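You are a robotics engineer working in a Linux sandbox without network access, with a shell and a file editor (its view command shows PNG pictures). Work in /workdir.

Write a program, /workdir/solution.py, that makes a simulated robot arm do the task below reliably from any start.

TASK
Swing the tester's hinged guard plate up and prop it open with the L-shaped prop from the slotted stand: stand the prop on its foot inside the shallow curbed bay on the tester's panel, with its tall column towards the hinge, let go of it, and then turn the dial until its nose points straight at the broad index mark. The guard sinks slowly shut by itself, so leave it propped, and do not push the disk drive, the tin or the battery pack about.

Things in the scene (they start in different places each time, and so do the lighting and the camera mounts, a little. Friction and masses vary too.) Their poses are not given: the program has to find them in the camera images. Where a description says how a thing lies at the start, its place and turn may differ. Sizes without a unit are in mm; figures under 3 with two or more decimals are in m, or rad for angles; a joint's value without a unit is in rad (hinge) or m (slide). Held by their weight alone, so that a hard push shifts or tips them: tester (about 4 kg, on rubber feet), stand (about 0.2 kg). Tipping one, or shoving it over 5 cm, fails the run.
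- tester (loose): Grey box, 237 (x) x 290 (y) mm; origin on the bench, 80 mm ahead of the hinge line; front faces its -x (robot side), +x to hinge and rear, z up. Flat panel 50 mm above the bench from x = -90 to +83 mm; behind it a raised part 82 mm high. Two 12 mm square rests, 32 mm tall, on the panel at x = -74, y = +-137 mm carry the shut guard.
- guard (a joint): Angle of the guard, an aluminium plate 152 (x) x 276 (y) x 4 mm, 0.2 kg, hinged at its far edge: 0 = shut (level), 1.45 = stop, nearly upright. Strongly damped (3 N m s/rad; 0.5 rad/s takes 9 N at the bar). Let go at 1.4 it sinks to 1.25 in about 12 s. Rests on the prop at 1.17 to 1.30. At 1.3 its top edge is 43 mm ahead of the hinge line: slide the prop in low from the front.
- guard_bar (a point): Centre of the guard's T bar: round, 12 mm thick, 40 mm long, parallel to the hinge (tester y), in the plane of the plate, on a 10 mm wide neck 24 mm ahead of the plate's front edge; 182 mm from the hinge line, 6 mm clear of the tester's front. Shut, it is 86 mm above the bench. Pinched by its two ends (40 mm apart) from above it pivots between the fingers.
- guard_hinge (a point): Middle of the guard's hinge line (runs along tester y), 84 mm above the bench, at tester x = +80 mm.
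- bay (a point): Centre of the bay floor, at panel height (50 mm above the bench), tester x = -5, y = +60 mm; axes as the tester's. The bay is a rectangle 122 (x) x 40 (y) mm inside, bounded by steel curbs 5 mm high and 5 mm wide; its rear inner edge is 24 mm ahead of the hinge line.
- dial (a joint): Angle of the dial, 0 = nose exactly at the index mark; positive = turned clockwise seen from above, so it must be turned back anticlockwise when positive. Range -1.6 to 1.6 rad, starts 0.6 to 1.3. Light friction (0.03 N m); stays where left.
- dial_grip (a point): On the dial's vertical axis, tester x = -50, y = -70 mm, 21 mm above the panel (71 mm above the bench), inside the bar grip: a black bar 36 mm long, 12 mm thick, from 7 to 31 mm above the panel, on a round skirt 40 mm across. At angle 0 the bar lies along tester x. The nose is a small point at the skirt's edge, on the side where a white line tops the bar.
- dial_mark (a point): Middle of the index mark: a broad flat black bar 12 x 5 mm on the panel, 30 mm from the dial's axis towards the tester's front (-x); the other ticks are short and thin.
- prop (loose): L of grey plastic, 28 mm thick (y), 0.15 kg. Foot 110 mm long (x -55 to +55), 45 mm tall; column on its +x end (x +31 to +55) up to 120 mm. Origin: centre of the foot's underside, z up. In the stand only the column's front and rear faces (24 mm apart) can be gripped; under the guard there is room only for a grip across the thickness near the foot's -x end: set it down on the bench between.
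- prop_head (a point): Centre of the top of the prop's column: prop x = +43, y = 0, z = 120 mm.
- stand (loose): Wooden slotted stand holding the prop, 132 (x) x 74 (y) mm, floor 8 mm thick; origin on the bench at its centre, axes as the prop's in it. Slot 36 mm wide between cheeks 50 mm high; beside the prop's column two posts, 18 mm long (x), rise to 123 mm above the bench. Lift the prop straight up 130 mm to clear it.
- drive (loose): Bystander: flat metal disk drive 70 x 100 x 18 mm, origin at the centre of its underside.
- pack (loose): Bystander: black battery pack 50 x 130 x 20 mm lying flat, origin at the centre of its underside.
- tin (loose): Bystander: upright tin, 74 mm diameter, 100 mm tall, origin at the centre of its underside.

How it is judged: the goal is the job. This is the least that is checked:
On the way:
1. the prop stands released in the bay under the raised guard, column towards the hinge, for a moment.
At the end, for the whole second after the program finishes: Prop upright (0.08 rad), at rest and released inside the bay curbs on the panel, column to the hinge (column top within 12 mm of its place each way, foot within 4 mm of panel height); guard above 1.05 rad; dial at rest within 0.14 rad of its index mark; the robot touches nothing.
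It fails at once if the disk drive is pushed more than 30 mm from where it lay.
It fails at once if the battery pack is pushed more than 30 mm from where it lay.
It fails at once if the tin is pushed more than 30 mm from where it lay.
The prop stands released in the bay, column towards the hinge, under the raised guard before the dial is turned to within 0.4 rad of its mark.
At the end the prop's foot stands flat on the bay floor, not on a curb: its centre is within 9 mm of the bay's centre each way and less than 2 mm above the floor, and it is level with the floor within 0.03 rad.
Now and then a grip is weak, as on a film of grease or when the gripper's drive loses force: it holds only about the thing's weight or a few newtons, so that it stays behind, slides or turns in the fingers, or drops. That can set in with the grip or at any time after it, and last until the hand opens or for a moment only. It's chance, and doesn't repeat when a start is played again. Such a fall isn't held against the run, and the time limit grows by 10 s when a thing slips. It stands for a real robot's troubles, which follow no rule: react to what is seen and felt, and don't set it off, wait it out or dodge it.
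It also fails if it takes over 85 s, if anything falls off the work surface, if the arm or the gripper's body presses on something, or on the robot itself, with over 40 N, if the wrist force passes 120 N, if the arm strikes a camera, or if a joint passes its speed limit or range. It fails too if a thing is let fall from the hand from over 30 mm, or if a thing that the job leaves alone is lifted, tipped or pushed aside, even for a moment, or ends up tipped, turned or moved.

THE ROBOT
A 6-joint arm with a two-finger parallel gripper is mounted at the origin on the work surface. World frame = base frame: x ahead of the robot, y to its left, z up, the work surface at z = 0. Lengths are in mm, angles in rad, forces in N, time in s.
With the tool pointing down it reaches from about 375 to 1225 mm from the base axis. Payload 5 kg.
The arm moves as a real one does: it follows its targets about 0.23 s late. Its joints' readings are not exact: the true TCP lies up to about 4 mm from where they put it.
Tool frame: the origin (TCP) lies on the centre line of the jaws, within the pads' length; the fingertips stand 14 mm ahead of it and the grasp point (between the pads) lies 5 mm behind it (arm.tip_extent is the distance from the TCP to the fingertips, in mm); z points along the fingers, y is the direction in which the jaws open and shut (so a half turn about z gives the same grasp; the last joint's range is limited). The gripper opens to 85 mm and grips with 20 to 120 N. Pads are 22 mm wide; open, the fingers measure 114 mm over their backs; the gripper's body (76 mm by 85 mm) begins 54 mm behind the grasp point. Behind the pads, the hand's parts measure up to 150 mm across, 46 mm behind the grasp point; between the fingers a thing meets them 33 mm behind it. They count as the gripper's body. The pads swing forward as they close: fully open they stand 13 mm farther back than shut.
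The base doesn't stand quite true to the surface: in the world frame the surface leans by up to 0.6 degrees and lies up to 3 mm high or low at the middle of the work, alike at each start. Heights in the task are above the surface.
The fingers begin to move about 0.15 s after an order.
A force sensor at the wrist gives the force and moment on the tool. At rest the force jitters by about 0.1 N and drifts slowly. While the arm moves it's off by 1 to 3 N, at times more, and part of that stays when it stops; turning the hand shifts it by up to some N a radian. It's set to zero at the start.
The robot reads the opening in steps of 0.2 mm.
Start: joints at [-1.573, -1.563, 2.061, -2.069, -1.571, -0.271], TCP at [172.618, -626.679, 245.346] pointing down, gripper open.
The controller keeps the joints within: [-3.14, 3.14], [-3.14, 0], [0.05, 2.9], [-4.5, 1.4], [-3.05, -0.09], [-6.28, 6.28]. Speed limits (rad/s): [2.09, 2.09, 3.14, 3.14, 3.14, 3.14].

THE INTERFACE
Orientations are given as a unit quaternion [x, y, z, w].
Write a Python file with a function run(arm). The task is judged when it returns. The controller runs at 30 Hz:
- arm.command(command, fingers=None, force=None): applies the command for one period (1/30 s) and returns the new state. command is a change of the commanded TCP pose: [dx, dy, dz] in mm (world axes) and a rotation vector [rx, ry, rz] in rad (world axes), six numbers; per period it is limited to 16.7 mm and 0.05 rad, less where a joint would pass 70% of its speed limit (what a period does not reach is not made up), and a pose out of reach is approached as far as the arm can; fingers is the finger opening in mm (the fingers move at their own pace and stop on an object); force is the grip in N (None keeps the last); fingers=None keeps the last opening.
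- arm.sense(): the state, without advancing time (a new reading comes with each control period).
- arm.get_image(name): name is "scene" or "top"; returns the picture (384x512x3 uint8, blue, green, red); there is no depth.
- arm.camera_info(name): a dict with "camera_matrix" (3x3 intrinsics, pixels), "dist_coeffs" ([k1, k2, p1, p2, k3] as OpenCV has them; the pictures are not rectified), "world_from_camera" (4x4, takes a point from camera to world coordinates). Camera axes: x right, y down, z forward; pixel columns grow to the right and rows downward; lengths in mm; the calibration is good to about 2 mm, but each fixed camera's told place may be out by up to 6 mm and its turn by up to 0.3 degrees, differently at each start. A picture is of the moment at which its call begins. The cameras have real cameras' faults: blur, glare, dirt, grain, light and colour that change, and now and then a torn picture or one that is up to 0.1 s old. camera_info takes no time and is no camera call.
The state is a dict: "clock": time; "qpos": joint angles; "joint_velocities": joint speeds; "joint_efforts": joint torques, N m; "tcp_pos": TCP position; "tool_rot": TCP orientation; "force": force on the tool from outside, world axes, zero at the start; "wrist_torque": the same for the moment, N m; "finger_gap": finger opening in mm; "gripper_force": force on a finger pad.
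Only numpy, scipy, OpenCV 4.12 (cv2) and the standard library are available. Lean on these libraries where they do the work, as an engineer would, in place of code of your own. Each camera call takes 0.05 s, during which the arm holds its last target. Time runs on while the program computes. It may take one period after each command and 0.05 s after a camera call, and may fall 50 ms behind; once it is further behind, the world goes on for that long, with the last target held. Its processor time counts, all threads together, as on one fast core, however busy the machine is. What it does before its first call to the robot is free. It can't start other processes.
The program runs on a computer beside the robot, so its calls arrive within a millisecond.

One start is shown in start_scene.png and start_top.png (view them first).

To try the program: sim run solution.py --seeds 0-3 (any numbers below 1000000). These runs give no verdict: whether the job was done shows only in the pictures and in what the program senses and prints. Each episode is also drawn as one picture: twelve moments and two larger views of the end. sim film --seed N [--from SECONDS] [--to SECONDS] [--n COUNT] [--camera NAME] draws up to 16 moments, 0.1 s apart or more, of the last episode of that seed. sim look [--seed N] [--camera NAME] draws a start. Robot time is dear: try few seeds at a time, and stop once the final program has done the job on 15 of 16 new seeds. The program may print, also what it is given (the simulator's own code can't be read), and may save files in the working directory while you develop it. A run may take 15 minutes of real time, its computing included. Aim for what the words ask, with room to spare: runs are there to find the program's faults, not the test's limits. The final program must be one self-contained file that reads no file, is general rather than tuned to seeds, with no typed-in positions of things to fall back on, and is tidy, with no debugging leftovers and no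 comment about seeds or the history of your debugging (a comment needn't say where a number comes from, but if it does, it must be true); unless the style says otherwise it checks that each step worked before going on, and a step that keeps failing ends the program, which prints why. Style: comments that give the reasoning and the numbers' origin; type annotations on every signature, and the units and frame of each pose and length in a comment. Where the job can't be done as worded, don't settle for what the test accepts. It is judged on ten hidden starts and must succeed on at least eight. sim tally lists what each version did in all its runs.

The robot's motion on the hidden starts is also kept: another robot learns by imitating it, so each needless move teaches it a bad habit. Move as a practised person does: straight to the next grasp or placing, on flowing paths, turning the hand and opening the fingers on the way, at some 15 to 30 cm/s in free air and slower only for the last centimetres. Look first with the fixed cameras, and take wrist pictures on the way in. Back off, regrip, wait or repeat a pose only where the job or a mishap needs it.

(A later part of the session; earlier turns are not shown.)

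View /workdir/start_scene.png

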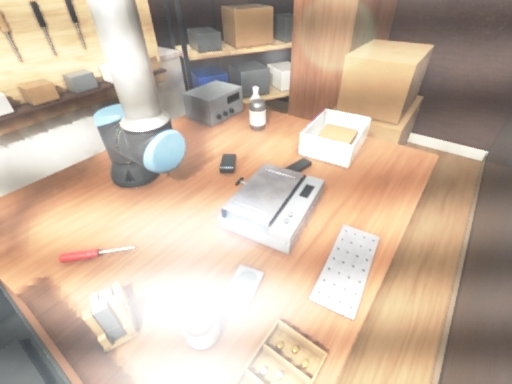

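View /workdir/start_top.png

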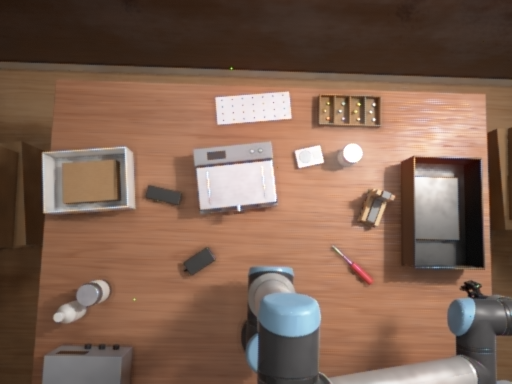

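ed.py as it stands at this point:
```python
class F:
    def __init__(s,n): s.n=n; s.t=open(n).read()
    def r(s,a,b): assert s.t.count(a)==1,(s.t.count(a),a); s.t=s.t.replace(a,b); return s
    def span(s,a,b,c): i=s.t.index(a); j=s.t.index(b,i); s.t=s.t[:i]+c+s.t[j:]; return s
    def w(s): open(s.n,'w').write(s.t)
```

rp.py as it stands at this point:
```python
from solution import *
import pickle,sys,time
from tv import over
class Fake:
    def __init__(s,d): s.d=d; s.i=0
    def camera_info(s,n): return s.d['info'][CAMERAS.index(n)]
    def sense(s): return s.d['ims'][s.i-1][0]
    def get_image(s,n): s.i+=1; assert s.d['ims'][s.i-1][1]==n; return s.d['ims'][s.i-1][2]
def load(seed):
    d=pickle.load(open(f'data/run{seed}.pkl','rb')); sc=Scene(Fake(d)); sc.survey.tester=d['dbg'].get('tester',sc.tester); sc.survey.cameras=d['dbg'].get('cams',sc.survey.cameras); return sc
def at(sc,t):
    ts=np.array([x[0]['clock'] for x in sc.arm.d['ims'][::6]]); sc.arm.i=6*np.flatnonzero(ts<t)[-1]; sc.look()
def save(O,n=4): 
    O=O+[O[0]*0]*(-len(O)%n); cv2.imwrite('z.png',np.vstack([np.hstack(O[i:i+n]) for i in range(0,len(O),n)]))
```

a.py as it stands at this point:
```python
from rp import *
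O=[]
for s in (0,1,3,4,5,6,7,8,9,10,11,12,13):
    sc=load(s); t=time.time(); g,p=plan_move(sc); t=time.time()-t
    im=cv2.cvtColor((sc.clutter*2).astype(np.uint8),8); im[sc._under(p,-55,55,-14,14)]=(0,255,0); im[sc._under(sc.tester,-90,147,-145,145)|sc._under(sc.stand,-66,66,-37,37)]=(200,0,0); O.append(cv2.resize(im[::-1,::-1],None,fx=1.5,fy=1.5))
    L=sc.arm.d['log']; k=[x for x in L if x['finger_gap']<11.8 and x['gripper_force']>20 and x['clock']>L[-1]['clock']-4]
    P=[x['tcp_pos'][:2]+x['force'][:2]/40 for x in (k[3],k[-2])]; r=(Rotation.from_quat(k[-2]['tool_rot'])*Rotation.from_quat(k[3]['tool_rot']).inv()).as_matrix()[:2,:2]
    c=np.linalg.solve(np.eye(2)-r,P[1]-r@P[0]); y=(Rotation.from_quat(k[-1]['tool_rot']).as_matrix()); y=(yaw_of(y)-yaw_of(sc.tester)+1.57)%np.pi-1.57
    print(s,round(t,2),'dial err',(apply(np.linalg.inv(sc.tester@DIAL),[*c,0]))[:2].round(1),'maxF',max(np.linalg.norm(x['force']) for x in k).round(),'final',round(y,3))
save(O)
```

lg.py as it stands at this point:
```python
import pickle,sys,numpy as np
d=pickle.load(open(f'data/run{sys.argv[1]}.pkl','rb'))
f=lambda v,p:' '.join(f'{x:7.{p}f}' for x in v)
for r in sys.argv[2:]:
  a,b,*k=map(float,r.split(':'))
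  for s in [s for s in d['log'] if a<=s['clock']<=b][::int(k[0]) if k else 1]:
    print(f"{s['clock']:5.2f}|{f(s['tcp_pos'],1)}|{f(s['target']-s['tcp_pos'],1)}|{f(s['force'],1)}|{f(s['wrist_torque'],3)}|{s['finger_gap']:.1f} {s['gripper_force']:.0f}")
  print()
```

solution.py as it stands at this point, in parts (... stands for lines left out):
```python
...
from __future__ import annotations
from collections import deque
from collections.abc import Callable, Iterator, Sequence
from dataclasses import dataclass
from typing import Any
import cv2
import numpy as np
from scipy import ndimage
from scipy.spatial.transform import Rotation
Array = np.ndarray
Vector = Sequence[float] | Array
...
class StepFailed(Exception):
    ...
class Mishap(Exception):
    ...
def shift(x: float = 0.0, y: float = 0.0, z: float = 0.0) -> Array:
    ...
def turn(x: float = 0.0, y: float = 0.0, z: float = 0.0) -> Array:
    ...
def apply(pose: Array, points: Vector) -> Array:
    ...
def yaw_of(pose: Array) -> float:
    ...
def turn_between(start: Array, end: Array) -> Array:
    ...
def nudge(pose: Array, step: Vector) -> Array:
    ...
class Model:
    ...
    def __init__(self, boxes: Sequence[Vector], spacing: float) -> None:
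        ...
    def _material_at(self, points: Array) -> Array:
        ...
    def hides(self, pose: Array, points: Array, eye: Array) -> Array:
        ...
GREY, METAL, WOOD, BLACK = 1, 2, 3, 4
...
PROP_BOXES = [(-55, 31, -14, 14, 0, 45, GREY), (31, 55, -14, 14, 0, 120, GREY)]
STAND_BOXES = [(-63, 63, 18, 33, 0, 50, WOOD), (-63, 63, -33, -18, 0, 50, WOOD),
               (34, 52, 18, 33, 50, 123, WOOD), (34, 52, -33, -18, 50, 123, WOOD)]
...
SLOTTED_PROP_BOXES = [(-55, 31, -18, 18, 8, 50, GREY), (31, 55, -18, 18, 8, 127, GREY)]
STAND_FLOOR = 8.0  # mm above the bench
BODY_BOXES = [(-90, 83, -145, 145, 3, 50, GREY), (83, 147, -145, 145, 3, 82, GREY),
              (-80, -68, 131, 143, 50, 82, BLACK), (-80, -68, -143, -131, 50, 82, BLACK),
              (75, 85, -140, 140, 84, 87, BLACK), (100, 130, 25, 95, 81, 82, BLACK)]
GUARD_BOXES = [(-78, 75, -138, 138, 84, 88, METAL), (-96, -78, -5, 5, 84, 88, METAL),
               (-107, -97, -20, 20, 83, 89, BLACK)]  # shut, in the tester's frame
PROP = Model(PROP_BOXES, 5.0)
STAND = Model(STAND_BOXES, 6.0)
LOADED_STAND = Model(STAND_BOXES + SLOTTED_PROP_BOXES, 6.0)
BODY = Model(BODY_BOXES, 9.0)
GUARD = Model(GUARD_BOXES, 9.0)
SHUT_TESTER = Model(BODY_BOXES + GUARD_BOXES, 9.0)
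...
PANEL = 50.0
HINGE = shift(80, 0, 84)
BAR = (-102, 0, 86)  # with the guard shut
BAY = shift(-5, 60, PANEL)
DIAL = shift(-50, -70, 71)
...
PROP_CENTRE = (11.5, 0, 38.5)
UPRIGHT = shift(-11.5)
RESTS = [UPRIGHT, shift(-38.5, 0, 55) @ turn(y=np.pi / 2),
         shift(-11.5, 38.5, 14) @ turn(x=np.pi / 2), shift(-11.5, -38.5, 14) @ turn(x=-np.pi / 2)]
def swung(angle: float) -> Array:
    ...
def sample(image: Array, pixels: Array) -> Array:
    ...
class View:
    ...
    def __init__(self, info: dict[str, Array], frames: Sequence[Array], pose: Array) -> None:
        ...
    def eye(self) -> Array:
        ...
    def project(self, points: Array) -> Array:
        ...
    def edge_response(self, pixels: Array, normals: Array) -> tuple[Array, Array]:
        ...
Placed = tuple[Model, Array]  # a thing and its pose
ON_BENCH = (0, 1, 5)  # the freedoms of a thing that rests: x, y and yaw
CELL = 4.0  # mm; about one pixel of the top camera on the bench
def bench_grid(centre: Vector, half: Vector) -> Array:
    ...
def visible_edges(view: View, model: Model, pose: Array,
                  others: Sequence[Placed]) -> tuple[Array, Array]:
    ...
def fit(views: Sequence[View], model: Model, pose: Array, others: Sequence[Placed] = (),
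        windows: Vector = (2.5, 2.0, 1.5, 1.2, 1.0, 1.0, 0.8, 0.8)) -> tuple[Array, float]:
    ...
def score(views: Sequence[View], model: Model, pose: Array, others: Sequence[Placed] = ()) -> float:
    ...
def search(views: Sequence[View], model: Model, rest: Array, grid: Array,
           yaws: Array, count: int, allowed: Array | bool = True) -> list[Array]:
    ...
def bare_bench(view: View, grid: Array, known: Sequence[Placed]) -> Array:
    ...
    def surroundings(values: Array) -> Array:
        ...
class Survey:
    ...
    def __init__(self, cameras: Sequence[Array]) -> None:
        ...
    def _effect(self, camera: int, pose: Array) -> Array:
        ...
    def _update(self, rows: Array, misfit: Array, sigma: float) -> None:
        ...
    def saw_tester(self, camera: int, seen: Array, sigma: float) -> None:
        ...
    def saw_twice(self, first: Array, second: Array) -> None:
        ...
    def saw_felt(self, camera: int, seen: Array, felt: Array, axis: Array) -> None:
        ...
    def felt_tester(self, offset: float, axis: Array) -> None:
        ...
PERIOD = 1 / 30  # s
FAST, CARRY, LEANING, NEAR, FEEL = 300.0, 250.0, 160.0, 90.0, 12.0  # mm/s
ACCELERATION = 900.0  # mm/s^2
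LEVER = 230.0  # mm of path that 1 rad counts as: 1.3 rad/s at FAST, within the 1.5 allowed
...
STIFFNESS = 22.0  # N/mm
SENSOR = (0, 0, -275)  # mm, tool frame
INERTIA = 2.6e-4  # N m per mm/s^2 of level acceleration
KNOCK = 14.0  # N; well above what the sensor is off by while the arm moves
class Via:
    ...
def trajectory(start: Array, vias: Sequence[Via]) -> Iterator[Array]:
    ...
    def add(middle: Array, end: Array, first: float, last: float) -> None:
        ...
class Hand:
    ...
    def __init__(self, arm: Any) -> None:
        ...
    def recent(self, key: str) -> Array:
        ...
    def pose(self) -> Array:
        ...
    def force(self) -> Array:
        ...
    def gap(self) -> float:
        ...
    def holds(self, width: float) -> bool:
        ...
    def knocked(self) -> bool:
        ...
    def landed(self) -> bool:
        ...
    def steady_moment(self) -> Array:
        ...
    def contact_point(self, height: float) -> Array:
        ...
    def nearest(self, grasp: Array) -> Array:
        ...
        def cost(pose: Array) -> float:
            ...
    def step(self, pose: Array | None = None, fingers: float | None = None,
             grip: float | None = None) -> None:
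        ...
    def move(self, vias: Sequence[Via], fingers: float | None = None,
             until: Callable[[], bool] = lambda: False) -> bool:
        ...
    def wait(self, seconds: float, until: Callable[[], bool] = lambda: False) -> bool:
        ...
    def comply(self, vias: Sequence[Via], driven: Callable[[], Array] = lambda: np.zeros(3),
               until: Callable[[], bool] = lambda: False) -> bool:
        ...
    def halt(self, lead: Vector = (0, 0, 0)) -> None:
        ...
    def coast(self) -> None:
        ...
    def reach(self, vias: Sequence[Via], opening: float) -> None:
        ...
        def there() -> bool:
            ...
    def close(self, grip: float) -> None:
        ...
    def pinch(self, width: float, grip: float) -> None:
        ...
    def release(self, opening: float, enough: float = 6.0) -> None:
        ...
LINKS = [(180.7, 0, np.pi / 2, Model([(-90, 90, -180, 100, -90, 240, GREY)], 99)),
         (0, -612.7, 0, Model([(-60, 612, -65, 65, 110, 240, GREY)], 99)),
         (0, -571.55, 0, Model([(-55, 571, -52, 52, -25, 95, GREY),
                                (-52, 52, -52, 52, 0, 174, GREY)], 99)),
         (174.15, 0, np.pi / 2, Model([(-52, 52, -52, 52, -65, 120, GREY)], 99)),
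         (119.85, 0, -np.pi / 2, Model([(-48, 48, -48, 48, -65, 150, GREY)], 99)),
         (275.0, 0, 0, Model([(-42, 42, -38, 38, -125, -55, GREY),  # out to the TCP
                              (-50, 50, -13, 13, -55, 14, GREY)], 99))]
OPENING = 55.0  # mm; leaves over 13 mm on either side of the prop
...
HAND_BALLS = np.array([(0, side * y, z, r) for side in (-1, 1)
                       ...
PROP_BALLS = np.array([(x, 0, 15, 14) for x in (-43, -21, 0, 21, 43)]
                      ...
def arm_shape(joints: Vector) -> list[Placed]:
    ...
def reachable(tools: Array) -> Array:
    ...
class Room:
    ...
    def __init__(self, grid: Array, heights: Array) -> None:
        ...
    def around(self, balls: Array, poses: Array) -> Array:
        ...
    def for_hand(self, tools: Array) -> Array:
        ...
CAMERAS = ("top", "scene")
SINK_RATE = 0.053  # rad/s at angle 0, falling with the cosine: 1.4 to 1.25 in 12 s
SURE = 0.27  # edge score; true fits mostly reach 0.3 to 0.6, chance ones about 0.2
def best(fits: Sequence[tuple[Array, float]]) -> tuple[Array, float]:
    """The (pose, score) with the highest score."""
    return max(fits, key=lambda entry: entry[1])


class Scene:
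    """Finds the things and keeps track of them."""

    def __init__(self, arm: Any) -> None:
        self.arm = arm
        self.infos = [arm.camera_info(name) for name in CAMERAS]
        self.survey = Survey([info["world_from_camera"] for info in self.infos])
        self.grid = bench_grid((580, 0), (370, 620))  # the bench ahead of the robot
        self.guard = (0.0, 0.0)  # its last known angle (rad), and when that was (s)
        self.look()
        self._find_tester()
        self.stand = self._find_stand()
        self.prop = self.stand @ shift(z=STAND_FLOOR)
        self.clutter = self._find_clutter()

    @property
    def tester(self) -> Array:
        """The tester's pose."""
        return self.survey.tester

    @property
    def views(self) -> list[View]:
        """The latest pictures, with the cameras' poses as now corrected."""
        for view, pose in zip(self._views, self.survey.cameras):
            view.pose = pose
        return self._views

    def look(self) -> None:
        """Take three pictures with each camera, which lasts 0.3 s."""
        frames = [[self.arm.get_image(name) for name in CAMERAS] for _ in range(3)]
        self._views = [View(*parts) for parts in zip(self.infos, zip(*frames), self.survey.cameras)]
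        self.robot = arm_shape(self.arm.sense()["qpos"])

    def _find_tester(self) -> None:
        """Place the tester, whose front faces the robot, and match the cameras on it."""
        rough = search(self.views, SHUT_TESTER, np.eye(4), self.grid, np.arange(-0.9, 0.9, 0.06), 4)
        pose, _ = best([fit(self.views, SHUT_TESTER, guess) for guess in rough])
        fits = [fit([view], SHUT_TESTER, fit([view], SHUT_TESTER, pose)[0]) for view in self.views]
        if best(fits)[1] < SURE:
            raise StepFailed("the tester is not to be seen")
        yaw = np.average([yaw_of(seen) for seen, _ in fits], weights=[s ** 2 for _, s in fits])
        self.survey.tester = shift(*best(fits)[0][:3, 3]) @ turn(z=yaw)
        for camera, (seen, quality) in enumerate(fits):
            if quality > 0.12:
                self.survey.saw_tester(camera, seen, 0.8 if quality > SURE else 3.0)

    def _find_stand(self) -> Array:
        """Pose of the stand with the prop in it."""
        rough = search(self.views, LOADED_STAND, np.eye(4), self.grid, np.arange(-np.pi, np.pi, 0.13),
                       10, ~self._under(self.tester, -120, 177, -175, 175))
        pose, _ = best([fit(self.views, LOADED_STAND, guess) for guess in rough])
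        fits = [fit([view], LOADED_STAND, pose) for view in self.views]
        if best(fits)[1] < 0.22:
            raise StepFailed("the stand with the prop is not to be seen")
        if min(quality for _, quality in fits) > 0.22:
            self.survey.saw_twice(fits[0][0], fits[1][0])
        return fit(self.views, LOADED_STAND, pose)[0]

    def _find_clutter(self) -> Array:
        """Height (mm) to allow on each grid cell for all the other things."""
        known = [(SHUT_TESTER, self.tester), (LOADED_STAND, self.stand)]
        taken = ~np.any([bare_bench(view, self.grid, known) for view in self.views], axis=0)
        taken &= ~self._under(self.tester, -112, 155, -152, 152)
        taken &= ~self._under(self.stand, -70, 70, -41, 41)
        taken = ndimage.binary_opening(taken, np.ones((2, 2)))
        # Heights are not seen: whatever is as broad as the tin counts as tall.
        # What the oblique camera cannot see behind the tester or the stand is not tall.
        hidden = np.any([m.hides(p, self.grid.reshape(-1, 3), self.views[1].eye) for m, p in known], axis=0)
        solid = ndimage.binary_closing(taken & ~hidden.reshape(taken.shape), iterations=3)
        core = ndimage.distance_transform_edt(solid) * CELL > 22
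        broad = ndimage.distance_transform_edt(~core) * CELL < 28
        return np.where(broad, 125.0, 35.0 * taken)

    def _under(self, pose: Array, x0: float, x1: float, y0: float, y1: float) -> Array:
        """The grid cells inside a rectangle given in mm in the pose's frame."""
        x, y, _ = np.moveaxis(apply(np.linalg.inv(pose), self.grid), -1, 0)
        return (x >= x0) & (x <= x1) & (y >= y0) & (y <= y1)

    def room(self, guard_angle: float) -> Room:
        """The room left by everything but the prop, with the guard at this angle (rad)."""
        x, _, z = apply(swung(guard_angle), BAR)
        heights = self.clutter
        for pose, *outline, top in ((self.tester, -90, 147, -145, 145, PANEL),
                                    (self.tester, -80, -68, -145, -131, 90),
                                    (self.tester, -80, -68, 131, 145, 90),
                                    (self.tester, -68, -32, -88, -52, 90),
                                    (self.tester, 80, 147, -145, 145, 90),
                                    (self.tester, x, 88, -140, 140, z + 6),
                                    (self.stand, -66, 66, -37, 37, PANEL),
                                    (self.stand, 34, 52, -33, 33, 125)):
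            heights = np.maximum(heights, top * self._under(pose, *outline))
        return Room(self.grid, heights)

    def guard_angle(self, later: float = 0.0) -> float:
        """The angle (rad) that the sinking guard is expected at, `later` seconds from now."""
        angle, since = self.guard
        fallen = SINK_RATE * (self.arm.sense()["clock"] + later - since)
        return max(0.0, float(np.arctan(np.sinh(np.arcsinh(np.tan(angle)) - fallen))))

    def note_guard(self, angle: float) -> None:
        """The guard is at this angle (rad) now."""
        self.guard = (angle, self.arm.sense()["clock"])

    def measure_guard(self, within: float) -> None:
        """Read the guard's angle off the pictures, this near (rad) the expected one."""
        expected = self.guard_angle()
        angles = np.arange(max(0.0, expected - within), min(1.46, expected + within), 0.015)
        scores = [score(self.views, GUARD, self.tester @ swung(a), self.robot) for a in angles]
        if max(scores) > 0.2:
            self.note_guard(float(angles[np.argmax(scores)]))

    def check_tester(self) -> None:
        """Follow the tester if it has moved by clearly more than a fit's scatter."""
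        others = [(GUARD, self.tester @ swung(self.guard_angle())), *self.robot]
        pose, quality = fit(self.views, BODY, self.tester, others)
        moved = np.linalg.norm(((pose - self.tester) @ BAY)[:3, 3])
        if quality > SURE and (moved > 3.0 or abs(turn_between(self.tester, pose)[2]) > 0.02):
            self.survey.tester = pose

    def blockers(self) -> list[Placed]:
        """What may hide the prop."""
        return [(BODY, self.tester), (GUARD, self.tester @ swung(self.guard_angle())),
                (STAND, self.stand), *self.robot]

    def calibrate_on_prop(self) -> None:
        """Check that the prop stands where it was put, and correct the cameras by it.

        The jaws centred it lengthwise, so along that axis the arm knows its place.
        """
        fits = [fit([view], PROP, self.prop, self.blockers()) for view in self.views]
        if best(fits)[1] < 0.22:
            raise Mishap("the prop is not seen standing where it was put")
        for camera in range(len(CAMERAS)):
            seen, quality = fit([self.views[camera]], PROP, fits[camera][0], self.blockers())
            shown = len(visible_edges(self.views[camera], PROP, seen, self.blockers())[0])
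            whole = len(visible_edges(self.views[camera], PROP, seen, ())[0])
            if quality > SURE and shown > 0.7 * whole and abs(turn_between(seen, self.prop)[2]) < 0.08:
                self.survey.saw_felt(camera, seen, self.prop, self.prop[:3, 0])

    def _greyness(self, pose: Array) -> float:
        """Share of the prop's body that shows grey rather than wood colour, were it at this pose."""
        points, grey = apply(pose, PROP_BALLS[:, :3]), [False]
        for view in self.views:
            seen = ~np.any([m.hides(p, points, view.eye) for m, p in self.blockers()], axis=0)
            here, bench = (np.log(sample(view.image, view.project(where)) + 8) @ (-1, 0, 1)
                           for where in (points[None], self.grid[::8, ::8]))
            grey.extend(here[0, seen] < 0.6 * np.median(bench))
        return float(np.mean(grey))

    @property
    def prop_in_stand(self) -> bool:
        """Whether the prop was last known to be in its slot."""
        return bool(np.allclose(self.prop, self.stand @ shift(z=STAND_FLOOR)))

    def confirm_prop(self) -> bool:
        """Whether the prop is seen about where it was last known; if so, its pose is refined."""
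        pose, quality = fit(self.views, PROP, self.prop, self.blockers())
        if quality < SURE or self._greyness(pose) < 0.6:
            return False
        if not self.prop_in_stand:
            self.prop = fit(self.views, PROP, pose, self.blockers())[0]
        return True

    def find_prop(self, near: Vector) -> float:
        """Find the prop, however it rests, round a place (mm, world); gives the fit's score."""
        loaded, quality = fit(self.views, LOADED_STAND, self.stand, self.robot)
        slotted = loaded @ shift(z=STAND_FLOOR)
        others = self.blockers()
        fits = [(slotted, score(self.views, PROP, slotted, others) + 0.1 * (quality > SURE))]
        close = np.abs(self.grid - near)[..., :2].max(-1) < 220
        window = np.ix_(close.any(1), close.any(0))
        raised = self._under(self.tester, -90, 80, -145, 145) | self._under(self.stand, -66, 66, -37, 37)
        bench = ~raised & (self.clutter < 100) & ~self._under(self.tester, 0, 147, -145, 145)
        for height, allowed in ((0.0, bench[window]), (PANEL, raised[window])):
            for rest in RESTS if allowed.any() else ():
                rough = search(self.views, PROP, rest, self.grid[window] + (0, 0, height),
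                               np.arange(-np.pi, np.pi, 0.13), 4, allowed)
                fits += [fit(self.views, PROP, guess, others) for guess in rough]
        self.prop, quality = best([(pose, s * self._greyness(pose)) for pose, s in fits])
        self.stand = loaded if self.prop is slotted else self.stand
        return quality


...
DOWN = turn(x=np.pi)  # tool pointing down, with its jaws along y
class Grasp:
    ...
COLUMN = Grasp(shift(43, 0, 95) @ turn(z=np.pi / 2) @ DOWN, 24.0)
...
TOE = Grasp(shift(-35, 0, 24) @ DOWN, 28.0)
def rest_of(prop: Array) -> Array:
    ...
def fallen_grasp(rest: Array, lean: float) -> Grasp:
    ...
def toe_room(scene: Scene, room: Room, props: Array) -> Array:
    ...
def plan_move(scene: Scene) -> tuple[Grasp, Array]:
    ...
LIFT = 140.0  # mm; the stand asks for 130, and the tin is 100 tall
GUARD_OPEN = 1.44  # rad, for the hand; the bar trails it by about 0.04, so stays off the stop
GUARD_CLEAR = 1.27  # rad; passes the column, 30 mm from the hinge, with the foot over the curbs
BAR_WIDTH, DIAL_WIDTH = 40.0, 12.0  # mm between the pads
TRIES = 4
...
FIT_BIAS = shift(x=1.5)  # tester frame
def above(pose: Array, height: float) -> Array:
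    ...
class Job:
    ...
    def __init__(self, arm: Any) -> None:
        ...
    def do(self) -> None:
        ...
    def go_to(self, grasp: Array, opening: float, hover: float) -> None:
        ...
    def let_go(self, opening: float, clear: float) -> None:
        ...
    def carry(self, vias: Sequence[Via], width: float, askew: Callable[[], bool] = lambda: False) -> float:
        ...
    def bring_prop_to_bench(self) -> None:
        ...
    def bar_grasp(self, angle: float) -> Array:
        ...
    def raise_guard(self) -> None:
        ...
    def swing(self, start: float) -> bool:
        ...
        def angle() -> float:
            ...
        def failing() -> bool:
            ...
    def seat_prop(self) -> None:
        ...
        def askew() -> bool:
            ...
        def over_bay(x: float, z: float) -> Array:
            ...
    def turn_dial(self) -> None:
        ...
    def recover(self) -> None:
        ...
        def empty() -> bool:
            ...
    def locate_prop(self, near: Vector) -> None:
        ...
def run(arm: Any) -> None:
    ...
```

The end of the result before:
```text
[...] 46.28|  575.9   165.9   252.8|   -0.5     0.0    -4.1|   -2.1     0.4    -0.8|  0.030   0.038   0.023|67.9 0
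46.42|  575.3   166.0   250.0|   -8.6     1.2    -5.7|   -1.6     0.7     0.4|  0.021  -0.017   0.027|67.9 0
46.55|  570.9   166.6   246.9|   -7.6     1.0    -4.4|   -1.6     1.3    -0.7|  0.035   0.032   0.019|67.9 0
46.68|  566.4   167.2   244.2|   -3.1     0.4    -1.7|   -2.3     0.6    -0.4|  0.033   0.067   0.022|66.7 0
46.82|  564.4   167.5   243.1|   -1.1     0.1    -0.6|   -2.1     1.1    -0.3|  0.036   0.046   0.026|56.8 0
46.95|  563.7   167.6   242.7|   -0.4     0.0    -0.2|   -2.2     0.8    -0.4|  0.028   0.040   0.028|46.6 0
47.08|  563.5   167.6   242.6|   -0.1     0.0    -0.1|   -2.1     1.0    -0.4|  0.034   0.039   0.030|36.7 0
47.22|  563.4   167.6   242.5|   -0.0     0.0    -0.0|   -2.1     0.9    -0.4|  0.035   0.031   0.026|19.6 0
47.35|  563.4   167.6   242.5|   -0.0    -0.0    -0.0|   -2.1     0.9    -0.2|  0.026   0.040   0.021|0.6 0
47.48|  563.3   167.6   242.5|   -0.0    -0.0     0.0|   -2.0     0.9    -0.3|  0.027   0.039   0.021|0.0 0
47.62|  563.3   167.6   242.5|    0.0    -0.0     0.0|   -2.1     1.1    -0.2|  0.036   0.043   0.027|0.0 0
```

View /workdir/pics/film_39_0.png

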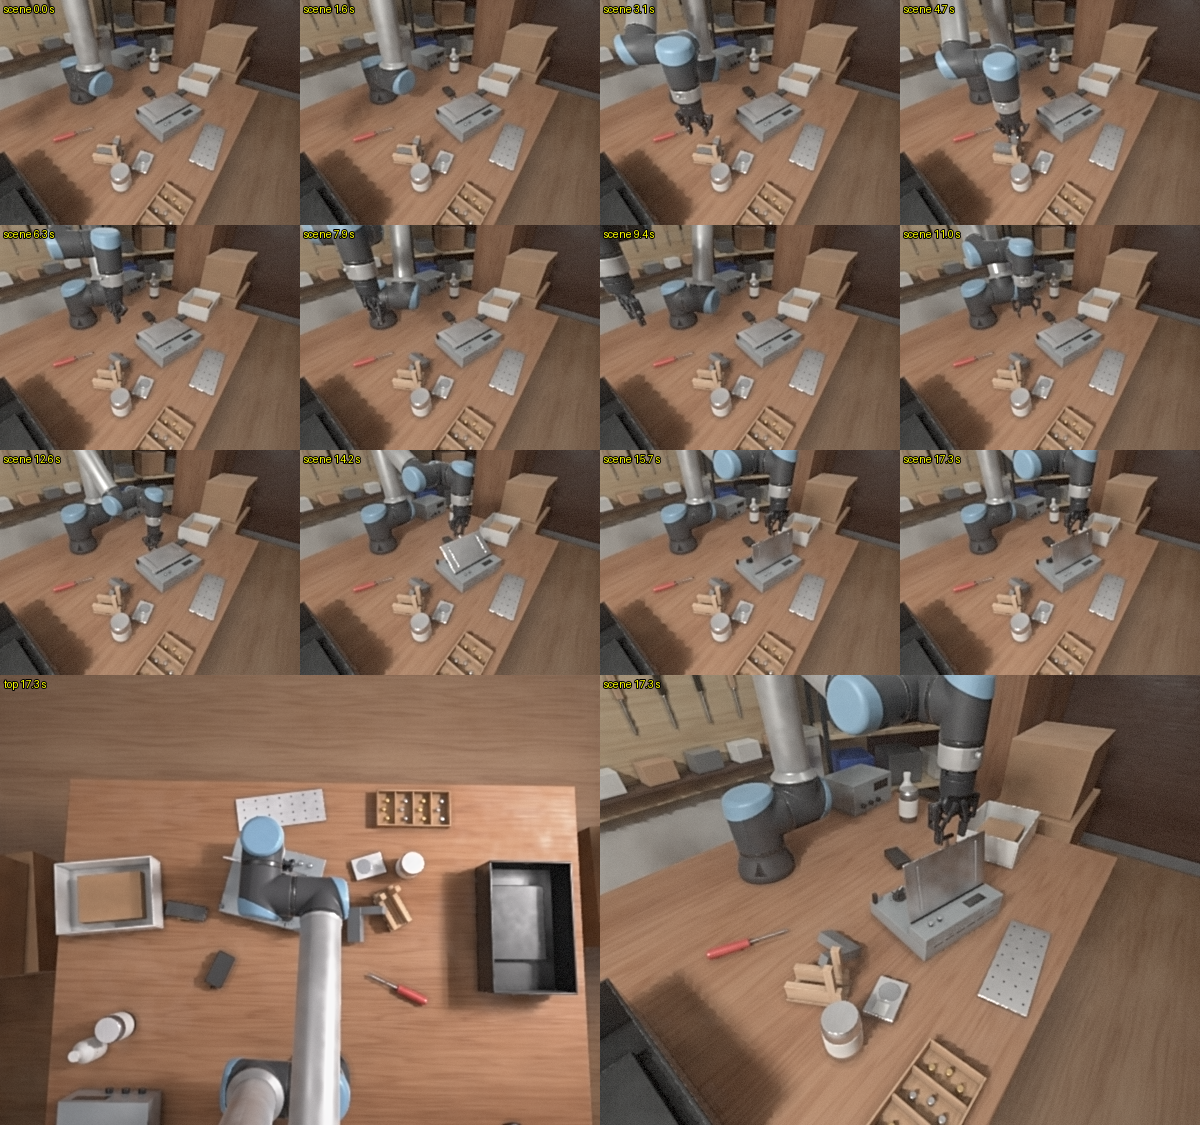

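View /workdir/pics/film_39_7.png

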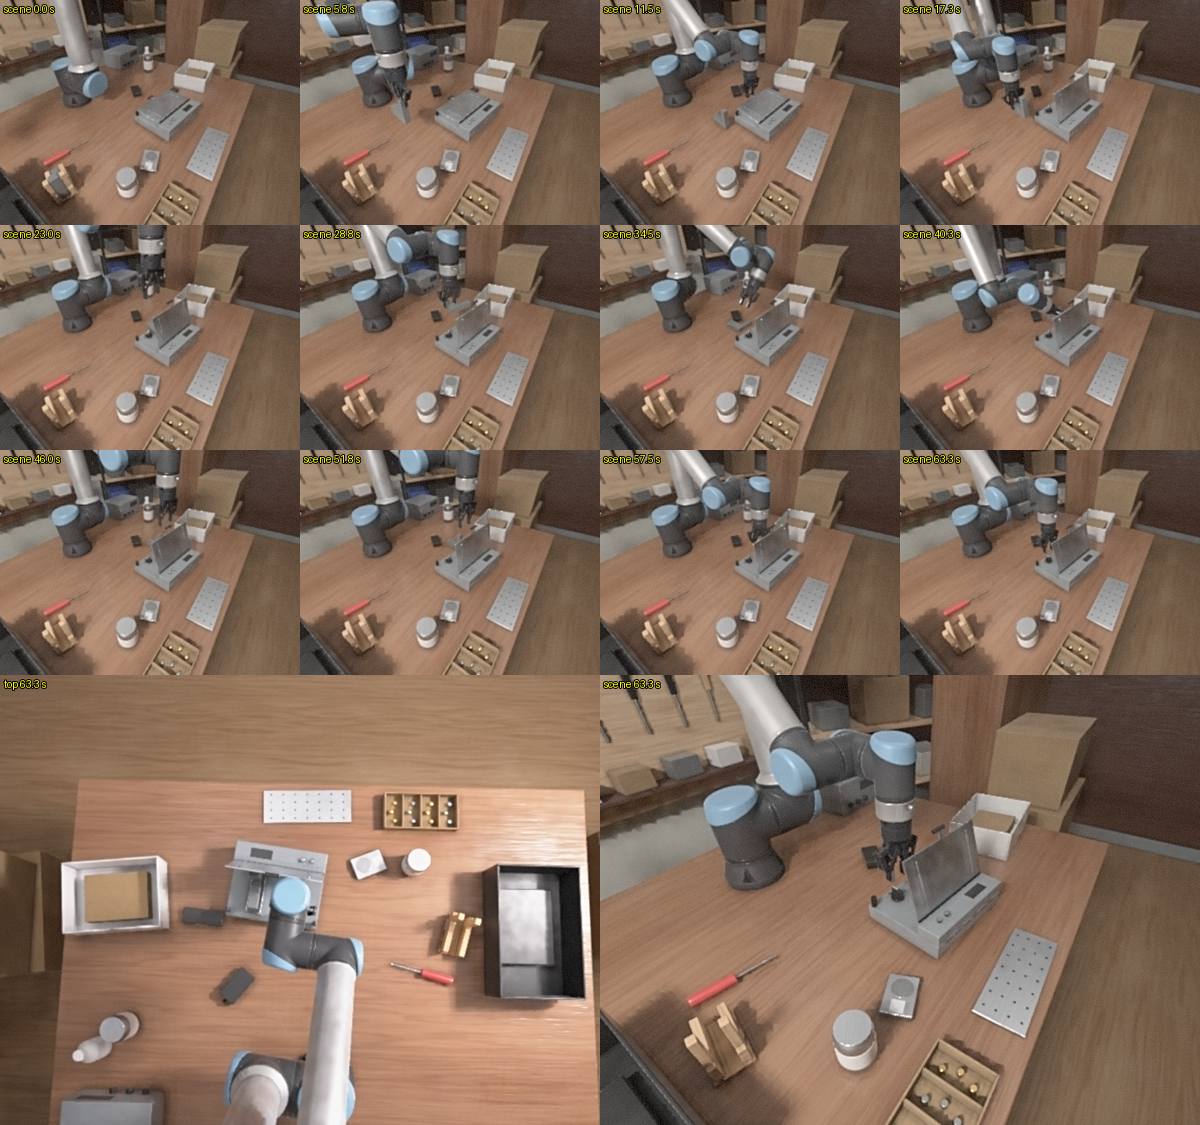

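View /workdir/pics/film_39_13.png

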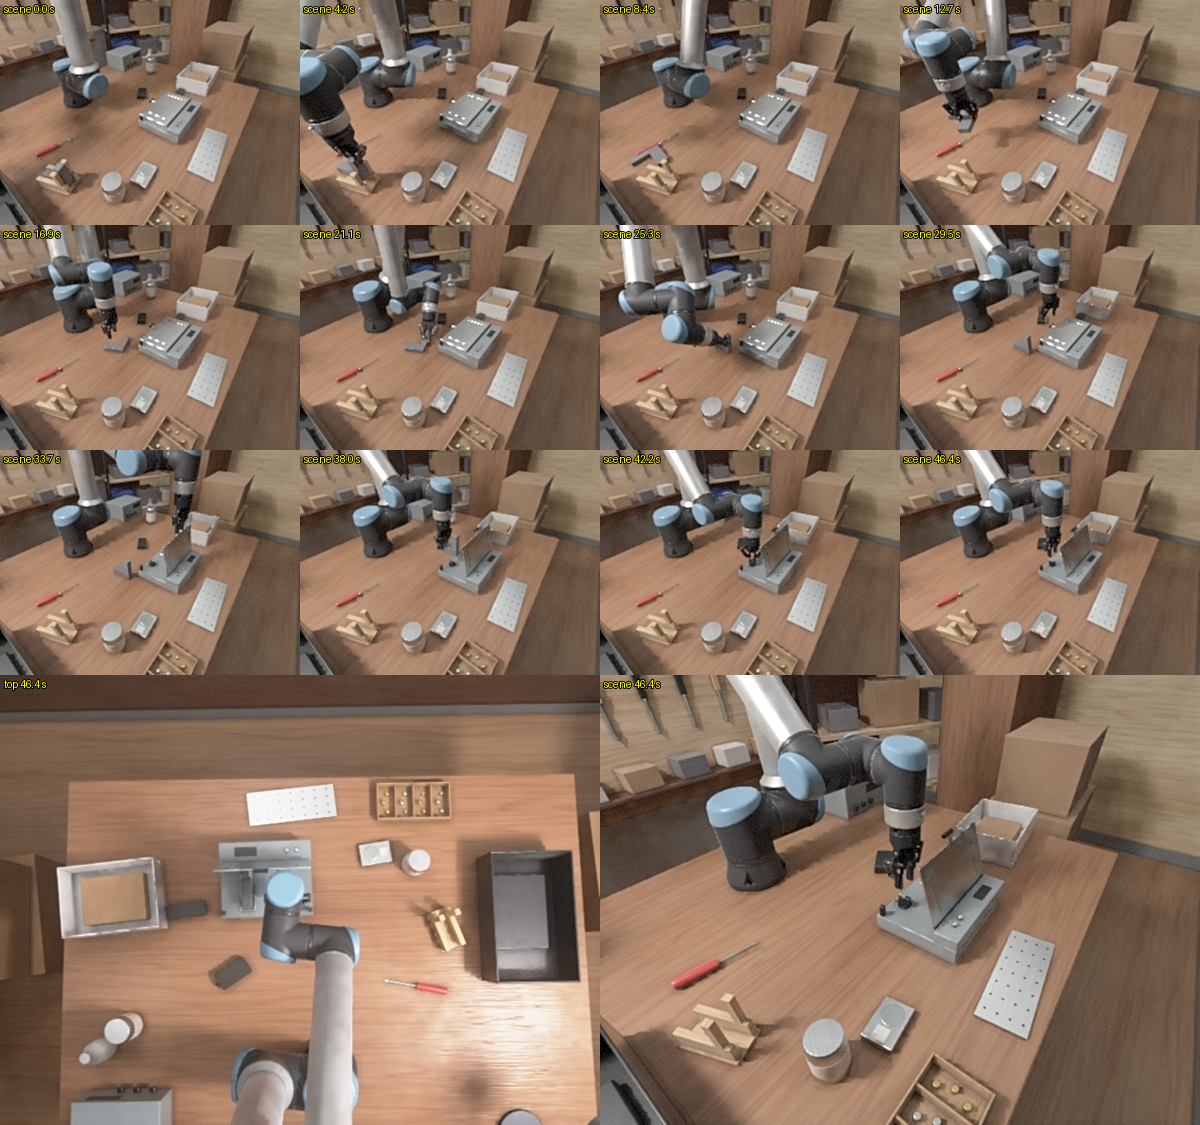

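```bash
cd /workdir; python3 - <<'E'
from ed import F
f=F('p3_job.py')
f.span("    def _greyness(","    @property\n    def prop_in_stand",'''    def _likeness(self, pose: Array) -> tuple[float, float]:
        """Were the prop at this pose: the share of it in view, and of that, the share that looks grey."""
        points, grey = apply(pose, PROP_BALLS[:, :3]), []
        for view in self.views:
            seen = ~np.any([m.hides(p, points, view.eye) for m, p in self.blockers()], axis=0)
            here, bench = (np.log(sample(view.image, view.project(where)) + 8) @ (-1, 0, 1)
                           for where in (points[None], self.grid[::8, ::8]))
            grey.extend(here[0, seen] < 0.6 * np.median(bench))
        return len(grey) / (len(CAMERAS) * len(points)), sum(grey) / (len(grey) + 1)

''')
f.r("self._greyness(pose) < 0.6","self._likeness(pose)[1] < 0.6")
f.r('''        self.prop, quality = best([(pose, s * self._greyness(pose)) for pose, s in fits])
''','''        rated = []
        for pose, quality in fits:
            in_view, grey = self._likeness(pose)
            rated.append((pose, quality * grey * min(1.0, in_view + 0.4)))
        self.prop, quality = best(rated)
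''')
f.r('''        for height, allowed in''','''        if self.guard_angle() < 0.5:  # nothing can have fallen onto the covered panel
            raised &= ~self._under(self.tester, -90, 80, -145, 145)
        for height, allowed in''')
f.w()
E
cat p1_vision.py p2_motion.py p3_job.py > solution.py
cat > a.py <<'E'
from rp import *
import solution
O=[]
b0=solution.best
def b(f): print([round(x[1],2) for x in sorted(f,key=lambda e:-e[1])[:6]]); return b0(f)
for s,t,g,n in((0,9,0,(510,-90,0)),(2,9,0,(500,-90,0)),(7,21.5,1.28,(450,130,0)),(13,8,0,(480,-340,0))):
    sc=load(s); at(sc,t); sc.note_guard(g); solution.best=b; print(sc.find_prop(n),sc.prop[:3,3].round()); solution.best=b0
    O+=[over(v,PROP,sc.prop,2.5,oth=sc.blockers()) for v in sc.views]
    try: sc.note_guard(g and 1.39); gr,p=plan_move(sc); print(gr.width,p.round(1))
    except StepFailed as e: print(e)
save(O)
E
python3 a.py; python3 lg.py 7 27:45:9
```

View /workdir/z.png

View /workdir/pics/part_0_7.png

```text
[np.float64(0.32), np.float64(0.24), np.float64(0.21), np.float64(0.21), np.float64(0.17), np.float64(0.16)]
0.3181685620615426 [473. -85.  14.]
45.0 [[ 1.000e+00  0.000e+00 -2.000e-01  3.761e+02]
 [-2.000e-01  0.000e+00 -1.000e+00  1.161e+02]
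 [ 0.000e+00  1.000e+00  0.000e+00  1.400e+01]
 [ 0.000e+00  0.000e+00  0.000e+00  1.000e+00]]
[np.float64(0.48), np.float64(0.48), np.float64(0.47), np.float64(0.25), np.float64(0.24), np.float64(0.23)]
0.48265472975079937 [483. -64.  14.]
24.0 [[ 1.000e+00  2.000e-01  0.000e+00  4.387e+02]
 [-2.000e-01  1.000e+00  0.000e+00  3.030e+01]
 [ 0.000e+00  0.000e+00  1.000e+00  0.000e+00]
 [ 0.000e+00  0.000e+00  0.000e+00  1.000e+00]]
[np.float64(0.31), np.float64(0.27), np.float64(0.22), np.float64(0.18), np.float64(0.17), np.float64(0.16)]
0.3107632208341937 [497. 149.  64.]
45.0 [[ 1.000e+00  0.000e+00  1.000e-01  3.494e+02]
 [-1.000e-01  0.000e+00  1.000e+00  1.594e+02]
 [ 0.000e+00 -1.000e+00  0.000e+00  1.400e+01]
 [ 0.000e+00  0.000e+00  0.000e+00  1.000e+00]]
[np.float64(0.46), np.float64(0.23), np.float64(0.23), np.float64(0.22), np.float64(0.22), np.float64(0.21)]
0.46339852863736297 [ 327. -307.   14.]
45.0 [[  0.9  -0.   -0.4 382.9]
 [  0.4   0.    0.9 -47.9]
 [  0.   -1.    0.   14. ]
 [  0.    0.    0.    1. ]]
27.02|  508.7   169.5    98.7|   -1.9     0.0   -28.9|   -1.2     0.9    -2.0|  0.040   0.032   0.020|65.0 0
27.32|  507.0   169.5    72.3|   -0.1     0.0    -3.3|   -1.1     0.6    -0.5|  0.036   0.016   0.016|65.0 0
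27.62|  507.4   169.5    69.7|   -0.5     0.0    -0.7|   -5.2     0.1    15.1| -0.029   0.955   0.039|43.7 79
27.92|  506.7   169.5    72.0|    0.1     0.0    21.5|   -1.4     0.2    -3.3|  0.017   0.073   0.012|43.7 81
28.22|  507.4   169.5   114.7|   -0.5     0.0    52.9|   -1.9     2.3    -2.4|  0.031   0.049   0.022|43.7 81
28.52|  507.0   169.6   182.6|  -13.8     1.0    30.1|   -1.3     1.6    -0.7|  0.017  -0.047   0.017|43.7 81
28.82|  475.9   172.0   203.1|  -43.0     3.3   -12.8|   -0.5     1.5    -1.2|  0.008  -0.020   0.018|43.7 81
29.12|  416.7   176.8   184.0|  -45.1     3.4   -22.9|   -2.1     2.0    -0.8|  0.024   0.056   0.023|43.7 81
29.42|  366.9   180.8   142.1|  -14.5     0.9   -49.8|   -2.2     2.0     0.1|  0.033   0.203   0.028|43.7 81
29.72|  355.3   181.7    74.4|   -2.8     0.0   -40.8|   -1.7     0.3    -2.6|  0.010   0.061   0.022|43.7 81
30.02|  352.9   181.7    31.4|   -0.5     0.0   -10.2|   -1.7     0.9    -2.2|  0.014   0.048   0.027|43.7 81
30.32|  352.3   181.7    20.9|    0.1     0.0    -3.3|   -2.3     0.9    -1.3|  0.010   0.055   0.033|43.7 81
30.62|  353.6   181.6    19.0|   -1.1     0.1     0.4|   -3.0    -0.3    18.1| -0.855   0.661   0.020|43.7 82
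31.28|  352.4   181.7    21.0|    0.1     0.0    16.2|   -2.2     1.2    -0.5|  0.045   0.036   0.025|59.1 0
31.58|  353.0   181.7    50.8|   -0.5    -0.0    34.4|   -2.1     0.8    -1.2|  0.034   0.044   0.021|55.1 0
31.88|  353.4   181.7    96.8|   -0.9    -0.0    36.3|   -1.6     1.7    -1.0|  0.030   0.043   0.027|55.1 0
32.18|  354.1   182.6   140.9|    2.5     3.2    14.5|   -2.9     1.1    -0.2|  0.021   0.049   0.020|55.1 0
32.48|  358.2   187.2   154.2|    4.4     4.5     1.8|   -2.0     2.0     0.4|  0.159  -0.077   0.022|55.1 0
32.78|  364.0   193.1   156.0|    4.6     4.7     0.5|   -3.2     0.0    -0.1|  0.315  -0.197   0.016|55.1 0
33.08|  370.0   199.1   156.7|    4.7     4.7     0.5|   -3.6     0.7    -0.0|  0.494  -0.279   0.016|55.1 0
33.38|  376.0   205.1   157.3|    4.7     4.7     0.5|   -2.2     0.6    -1.4|  0.689  -0.331   0.015|55.1 0
33.68|  382.1   211.1   157.9|    4.7     4.8     0.5|   -3.7     0.9    -0.7|  0.869  -0.332   0.014|55.1 0
33.98|  388.1   217.1   158.5|    4.7     4.8     0.5|   -4.3     0.7    -0.9|  1.061  -0.315   0.000|55.1 0
34.28|  394.2   223.1   159.1|    4.6     4.8     0.4|   -3.7     0.3    -0.4|  1.213  -0.239  -0.004|55.1 0
34.58|  400.2   229.0   153.8|    2.9     3.1   -22.0|   -4.5     1.0     0.9|  1.308  -0.123  -0.023|55.1 0
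34.88|  403.2   232.1   118.5|    0.1     0.2   -34.6|   -2.9     0.5    -0.5|  1.392  -0.071  -0.026|55.1 0
35.18|  403.6   232.5    72.8|   -0.4    -0.2   -30.9|   -3.9    -0.6    -0.1|  1.425  -0.078  -0.015|55.1 0
35.48|  403.4   232.3    35.7|   -0.2    -0.1   -14.7|   -3.6    -0.2    -1.2|  1.463  -0.084  -0.018|55.1 0
35.78|  403.2   232.2    22.5|    0.0     0.0    -1.5|   -4.1     0.2    -0.6|  1.426  -0.077  -0.028|55.1 0
36.08|  403.4   232.3    21.4|   -0.2    -0.0    -0.4|   -6.7     0.5    12.1| -0.754   0.927  -0.586|22.4 78
36.38|  403.0   232.2    26.0|    0.2     0.1    27.0|   -4.3     0.7    -3.1|  1.900  -0.175  -0.039|22.4 78
36.68|  403.7   232.5    74.3|   -0.5    -0.3    53.7|   -3.4    -0.4    -2.5|  1.809  -0.188  -0.014|22.4 78
36.98|  404.8   233.3   142.7|    2.8     2.2    31.8|   -3.1     1.0    -0.6|  1.695  -0.165  -0.035|22.4 78
37.28|  409.7   237.1   172.7|    6.3     4.6     8.2|   -3.7    -0.2    -2.1|  1.431  -0.142  -0.012|22.4 78
37.58|  417.3   242.9   181.5|    7.0     5.0     6.0|   -4.5    -1.2    -2.0|  1.001  -0.096   0.020|22.4 78
37.88|  425.6   249.2   188.1|    7.0     5.0     6.0|   -3.5    -1.9    -0.4|  0.499  -0.040   0.040|22.4 78
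38.18|  434.0   255.6   194.6|    7.0     4.8     6.1|   -3.9    -0.3    -1.0| -0.007   0.013   0.049|22.4 78
38.48|  442.4   262.0   201.0|    7.0     4.6     6.1|   -3.8    -1.3    -2.0| -0.528   0.082   0.074|22.4 78
38.78|  450.7   268.5   207.5|    7.0     4.4     6.2|   -3.8    -2.0    -1.8| -1.012   0.129   0.084|22.4 78
39.08|  459.0   275.0   212.9|    6.8     4.0    -4.0|   -3.4    -1.8    -1.7| -1.430   0.174   0.101|22.4 78
39.38|  466.6   279.6   195.1|    1.7     1.1   -30.2|   -4.3    -2.2    -1.1| -1.770   0.196   0.088|22.4 78
39.68|  468.7   280.5   152.2|   -0.5     0.3   -33.5|   -4.0    -3.3    -2.2| -1.883   0.209   0.092|22.4 78
39.98|  468.7   280.6   110.2|   -0.4     0.1   -23.0|   -3.7    -2.3    -2.9| -1.913   0.220   0.115|22.4 78
40.28|  468.2   280.7    88.0|    0.0     0.0    -5.2|   -4.2    -2.0    -2.6| -1.906   0.220   0.117|22.4 78
40.58|  468.2   280.8    82.1|    0.1     0.0    -2.8|   -4.1    -2.2    -3.1| -1.881   0.221   0.107|22.4 78
40.88|  468.2   280.8    78.3|    0.1     0.0    -2.6|   -4.0    -2.4    -2.7| -1.875   0.224   0.111|22.4 78
41.18|  468.5   280.9    77.1|   -0.4    -0.1     0.5|   -3.9    -2.9    -1.2| -1.716   0.165   0.115|23.8 16
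41.78|  468.1   280.8    80.5|    0.1     0.0    20.1|   -4.0    -2.4    -2.1| -1.615   0.241   0.106|65.6 0
42.08|  468.7   280.7   113.8|   -0.5     0.1    34.8|   -4.0    -2.4    -0.5| -1.543   0.222   0.110|67.9 0
42.38|  468.9   280.6   160.3|   -0.8     0.2    36.3|   -3.7    -1.9    -0.5| -1.532   0.221   0.107|67.9 0
42.68|  469.0   280.6   208.2|   -0.8     0.2    36.4|   -3.2    -1.8    -1.6| -1.525   0.223   0.115|67.9 0
42.98|  469.0   280.5   256.1|    1.7    -2.4    31.7|   -3.8    -2.2    -1.3| -1.506   0.228   0.116|67.9 0
43.28|  474.6   274.1   285.9|    8.1    -8.8     5.9|   -4.2    -2.9    -0.9| -1.425   0.292   0.109|67.9 0
43.58|  485.6   262.1   291.6|    9.2    -9.7     2.4|   -4.1    -2.3    -1.2| -1.310   0.397   0.106|67.9 0
43.88|  497.6   249.3   294.1|    9.3    -9.8     2.1|   -4.1    -1.5    -0.8| -1.143   0.477   0.107|67.9 0
44.18|  509.7   236.5   296.5|    9.3    -9.8     2.0|   -3.8     0.0    -0.9| -0.952   0.513   0.093|67.9 0
44.48|  521.8   223.5   298.7|    9.2    -9.7     2.0|   -3.9    -1.0     1.1| -0.760   0.496   0.070|67.9 0
44.78|  533.9   210.6   301.0|    9.2    -9.7     1.9|   -3.3     0.7    -0.6| -0.542   0.465   0.068|67.9 0
```

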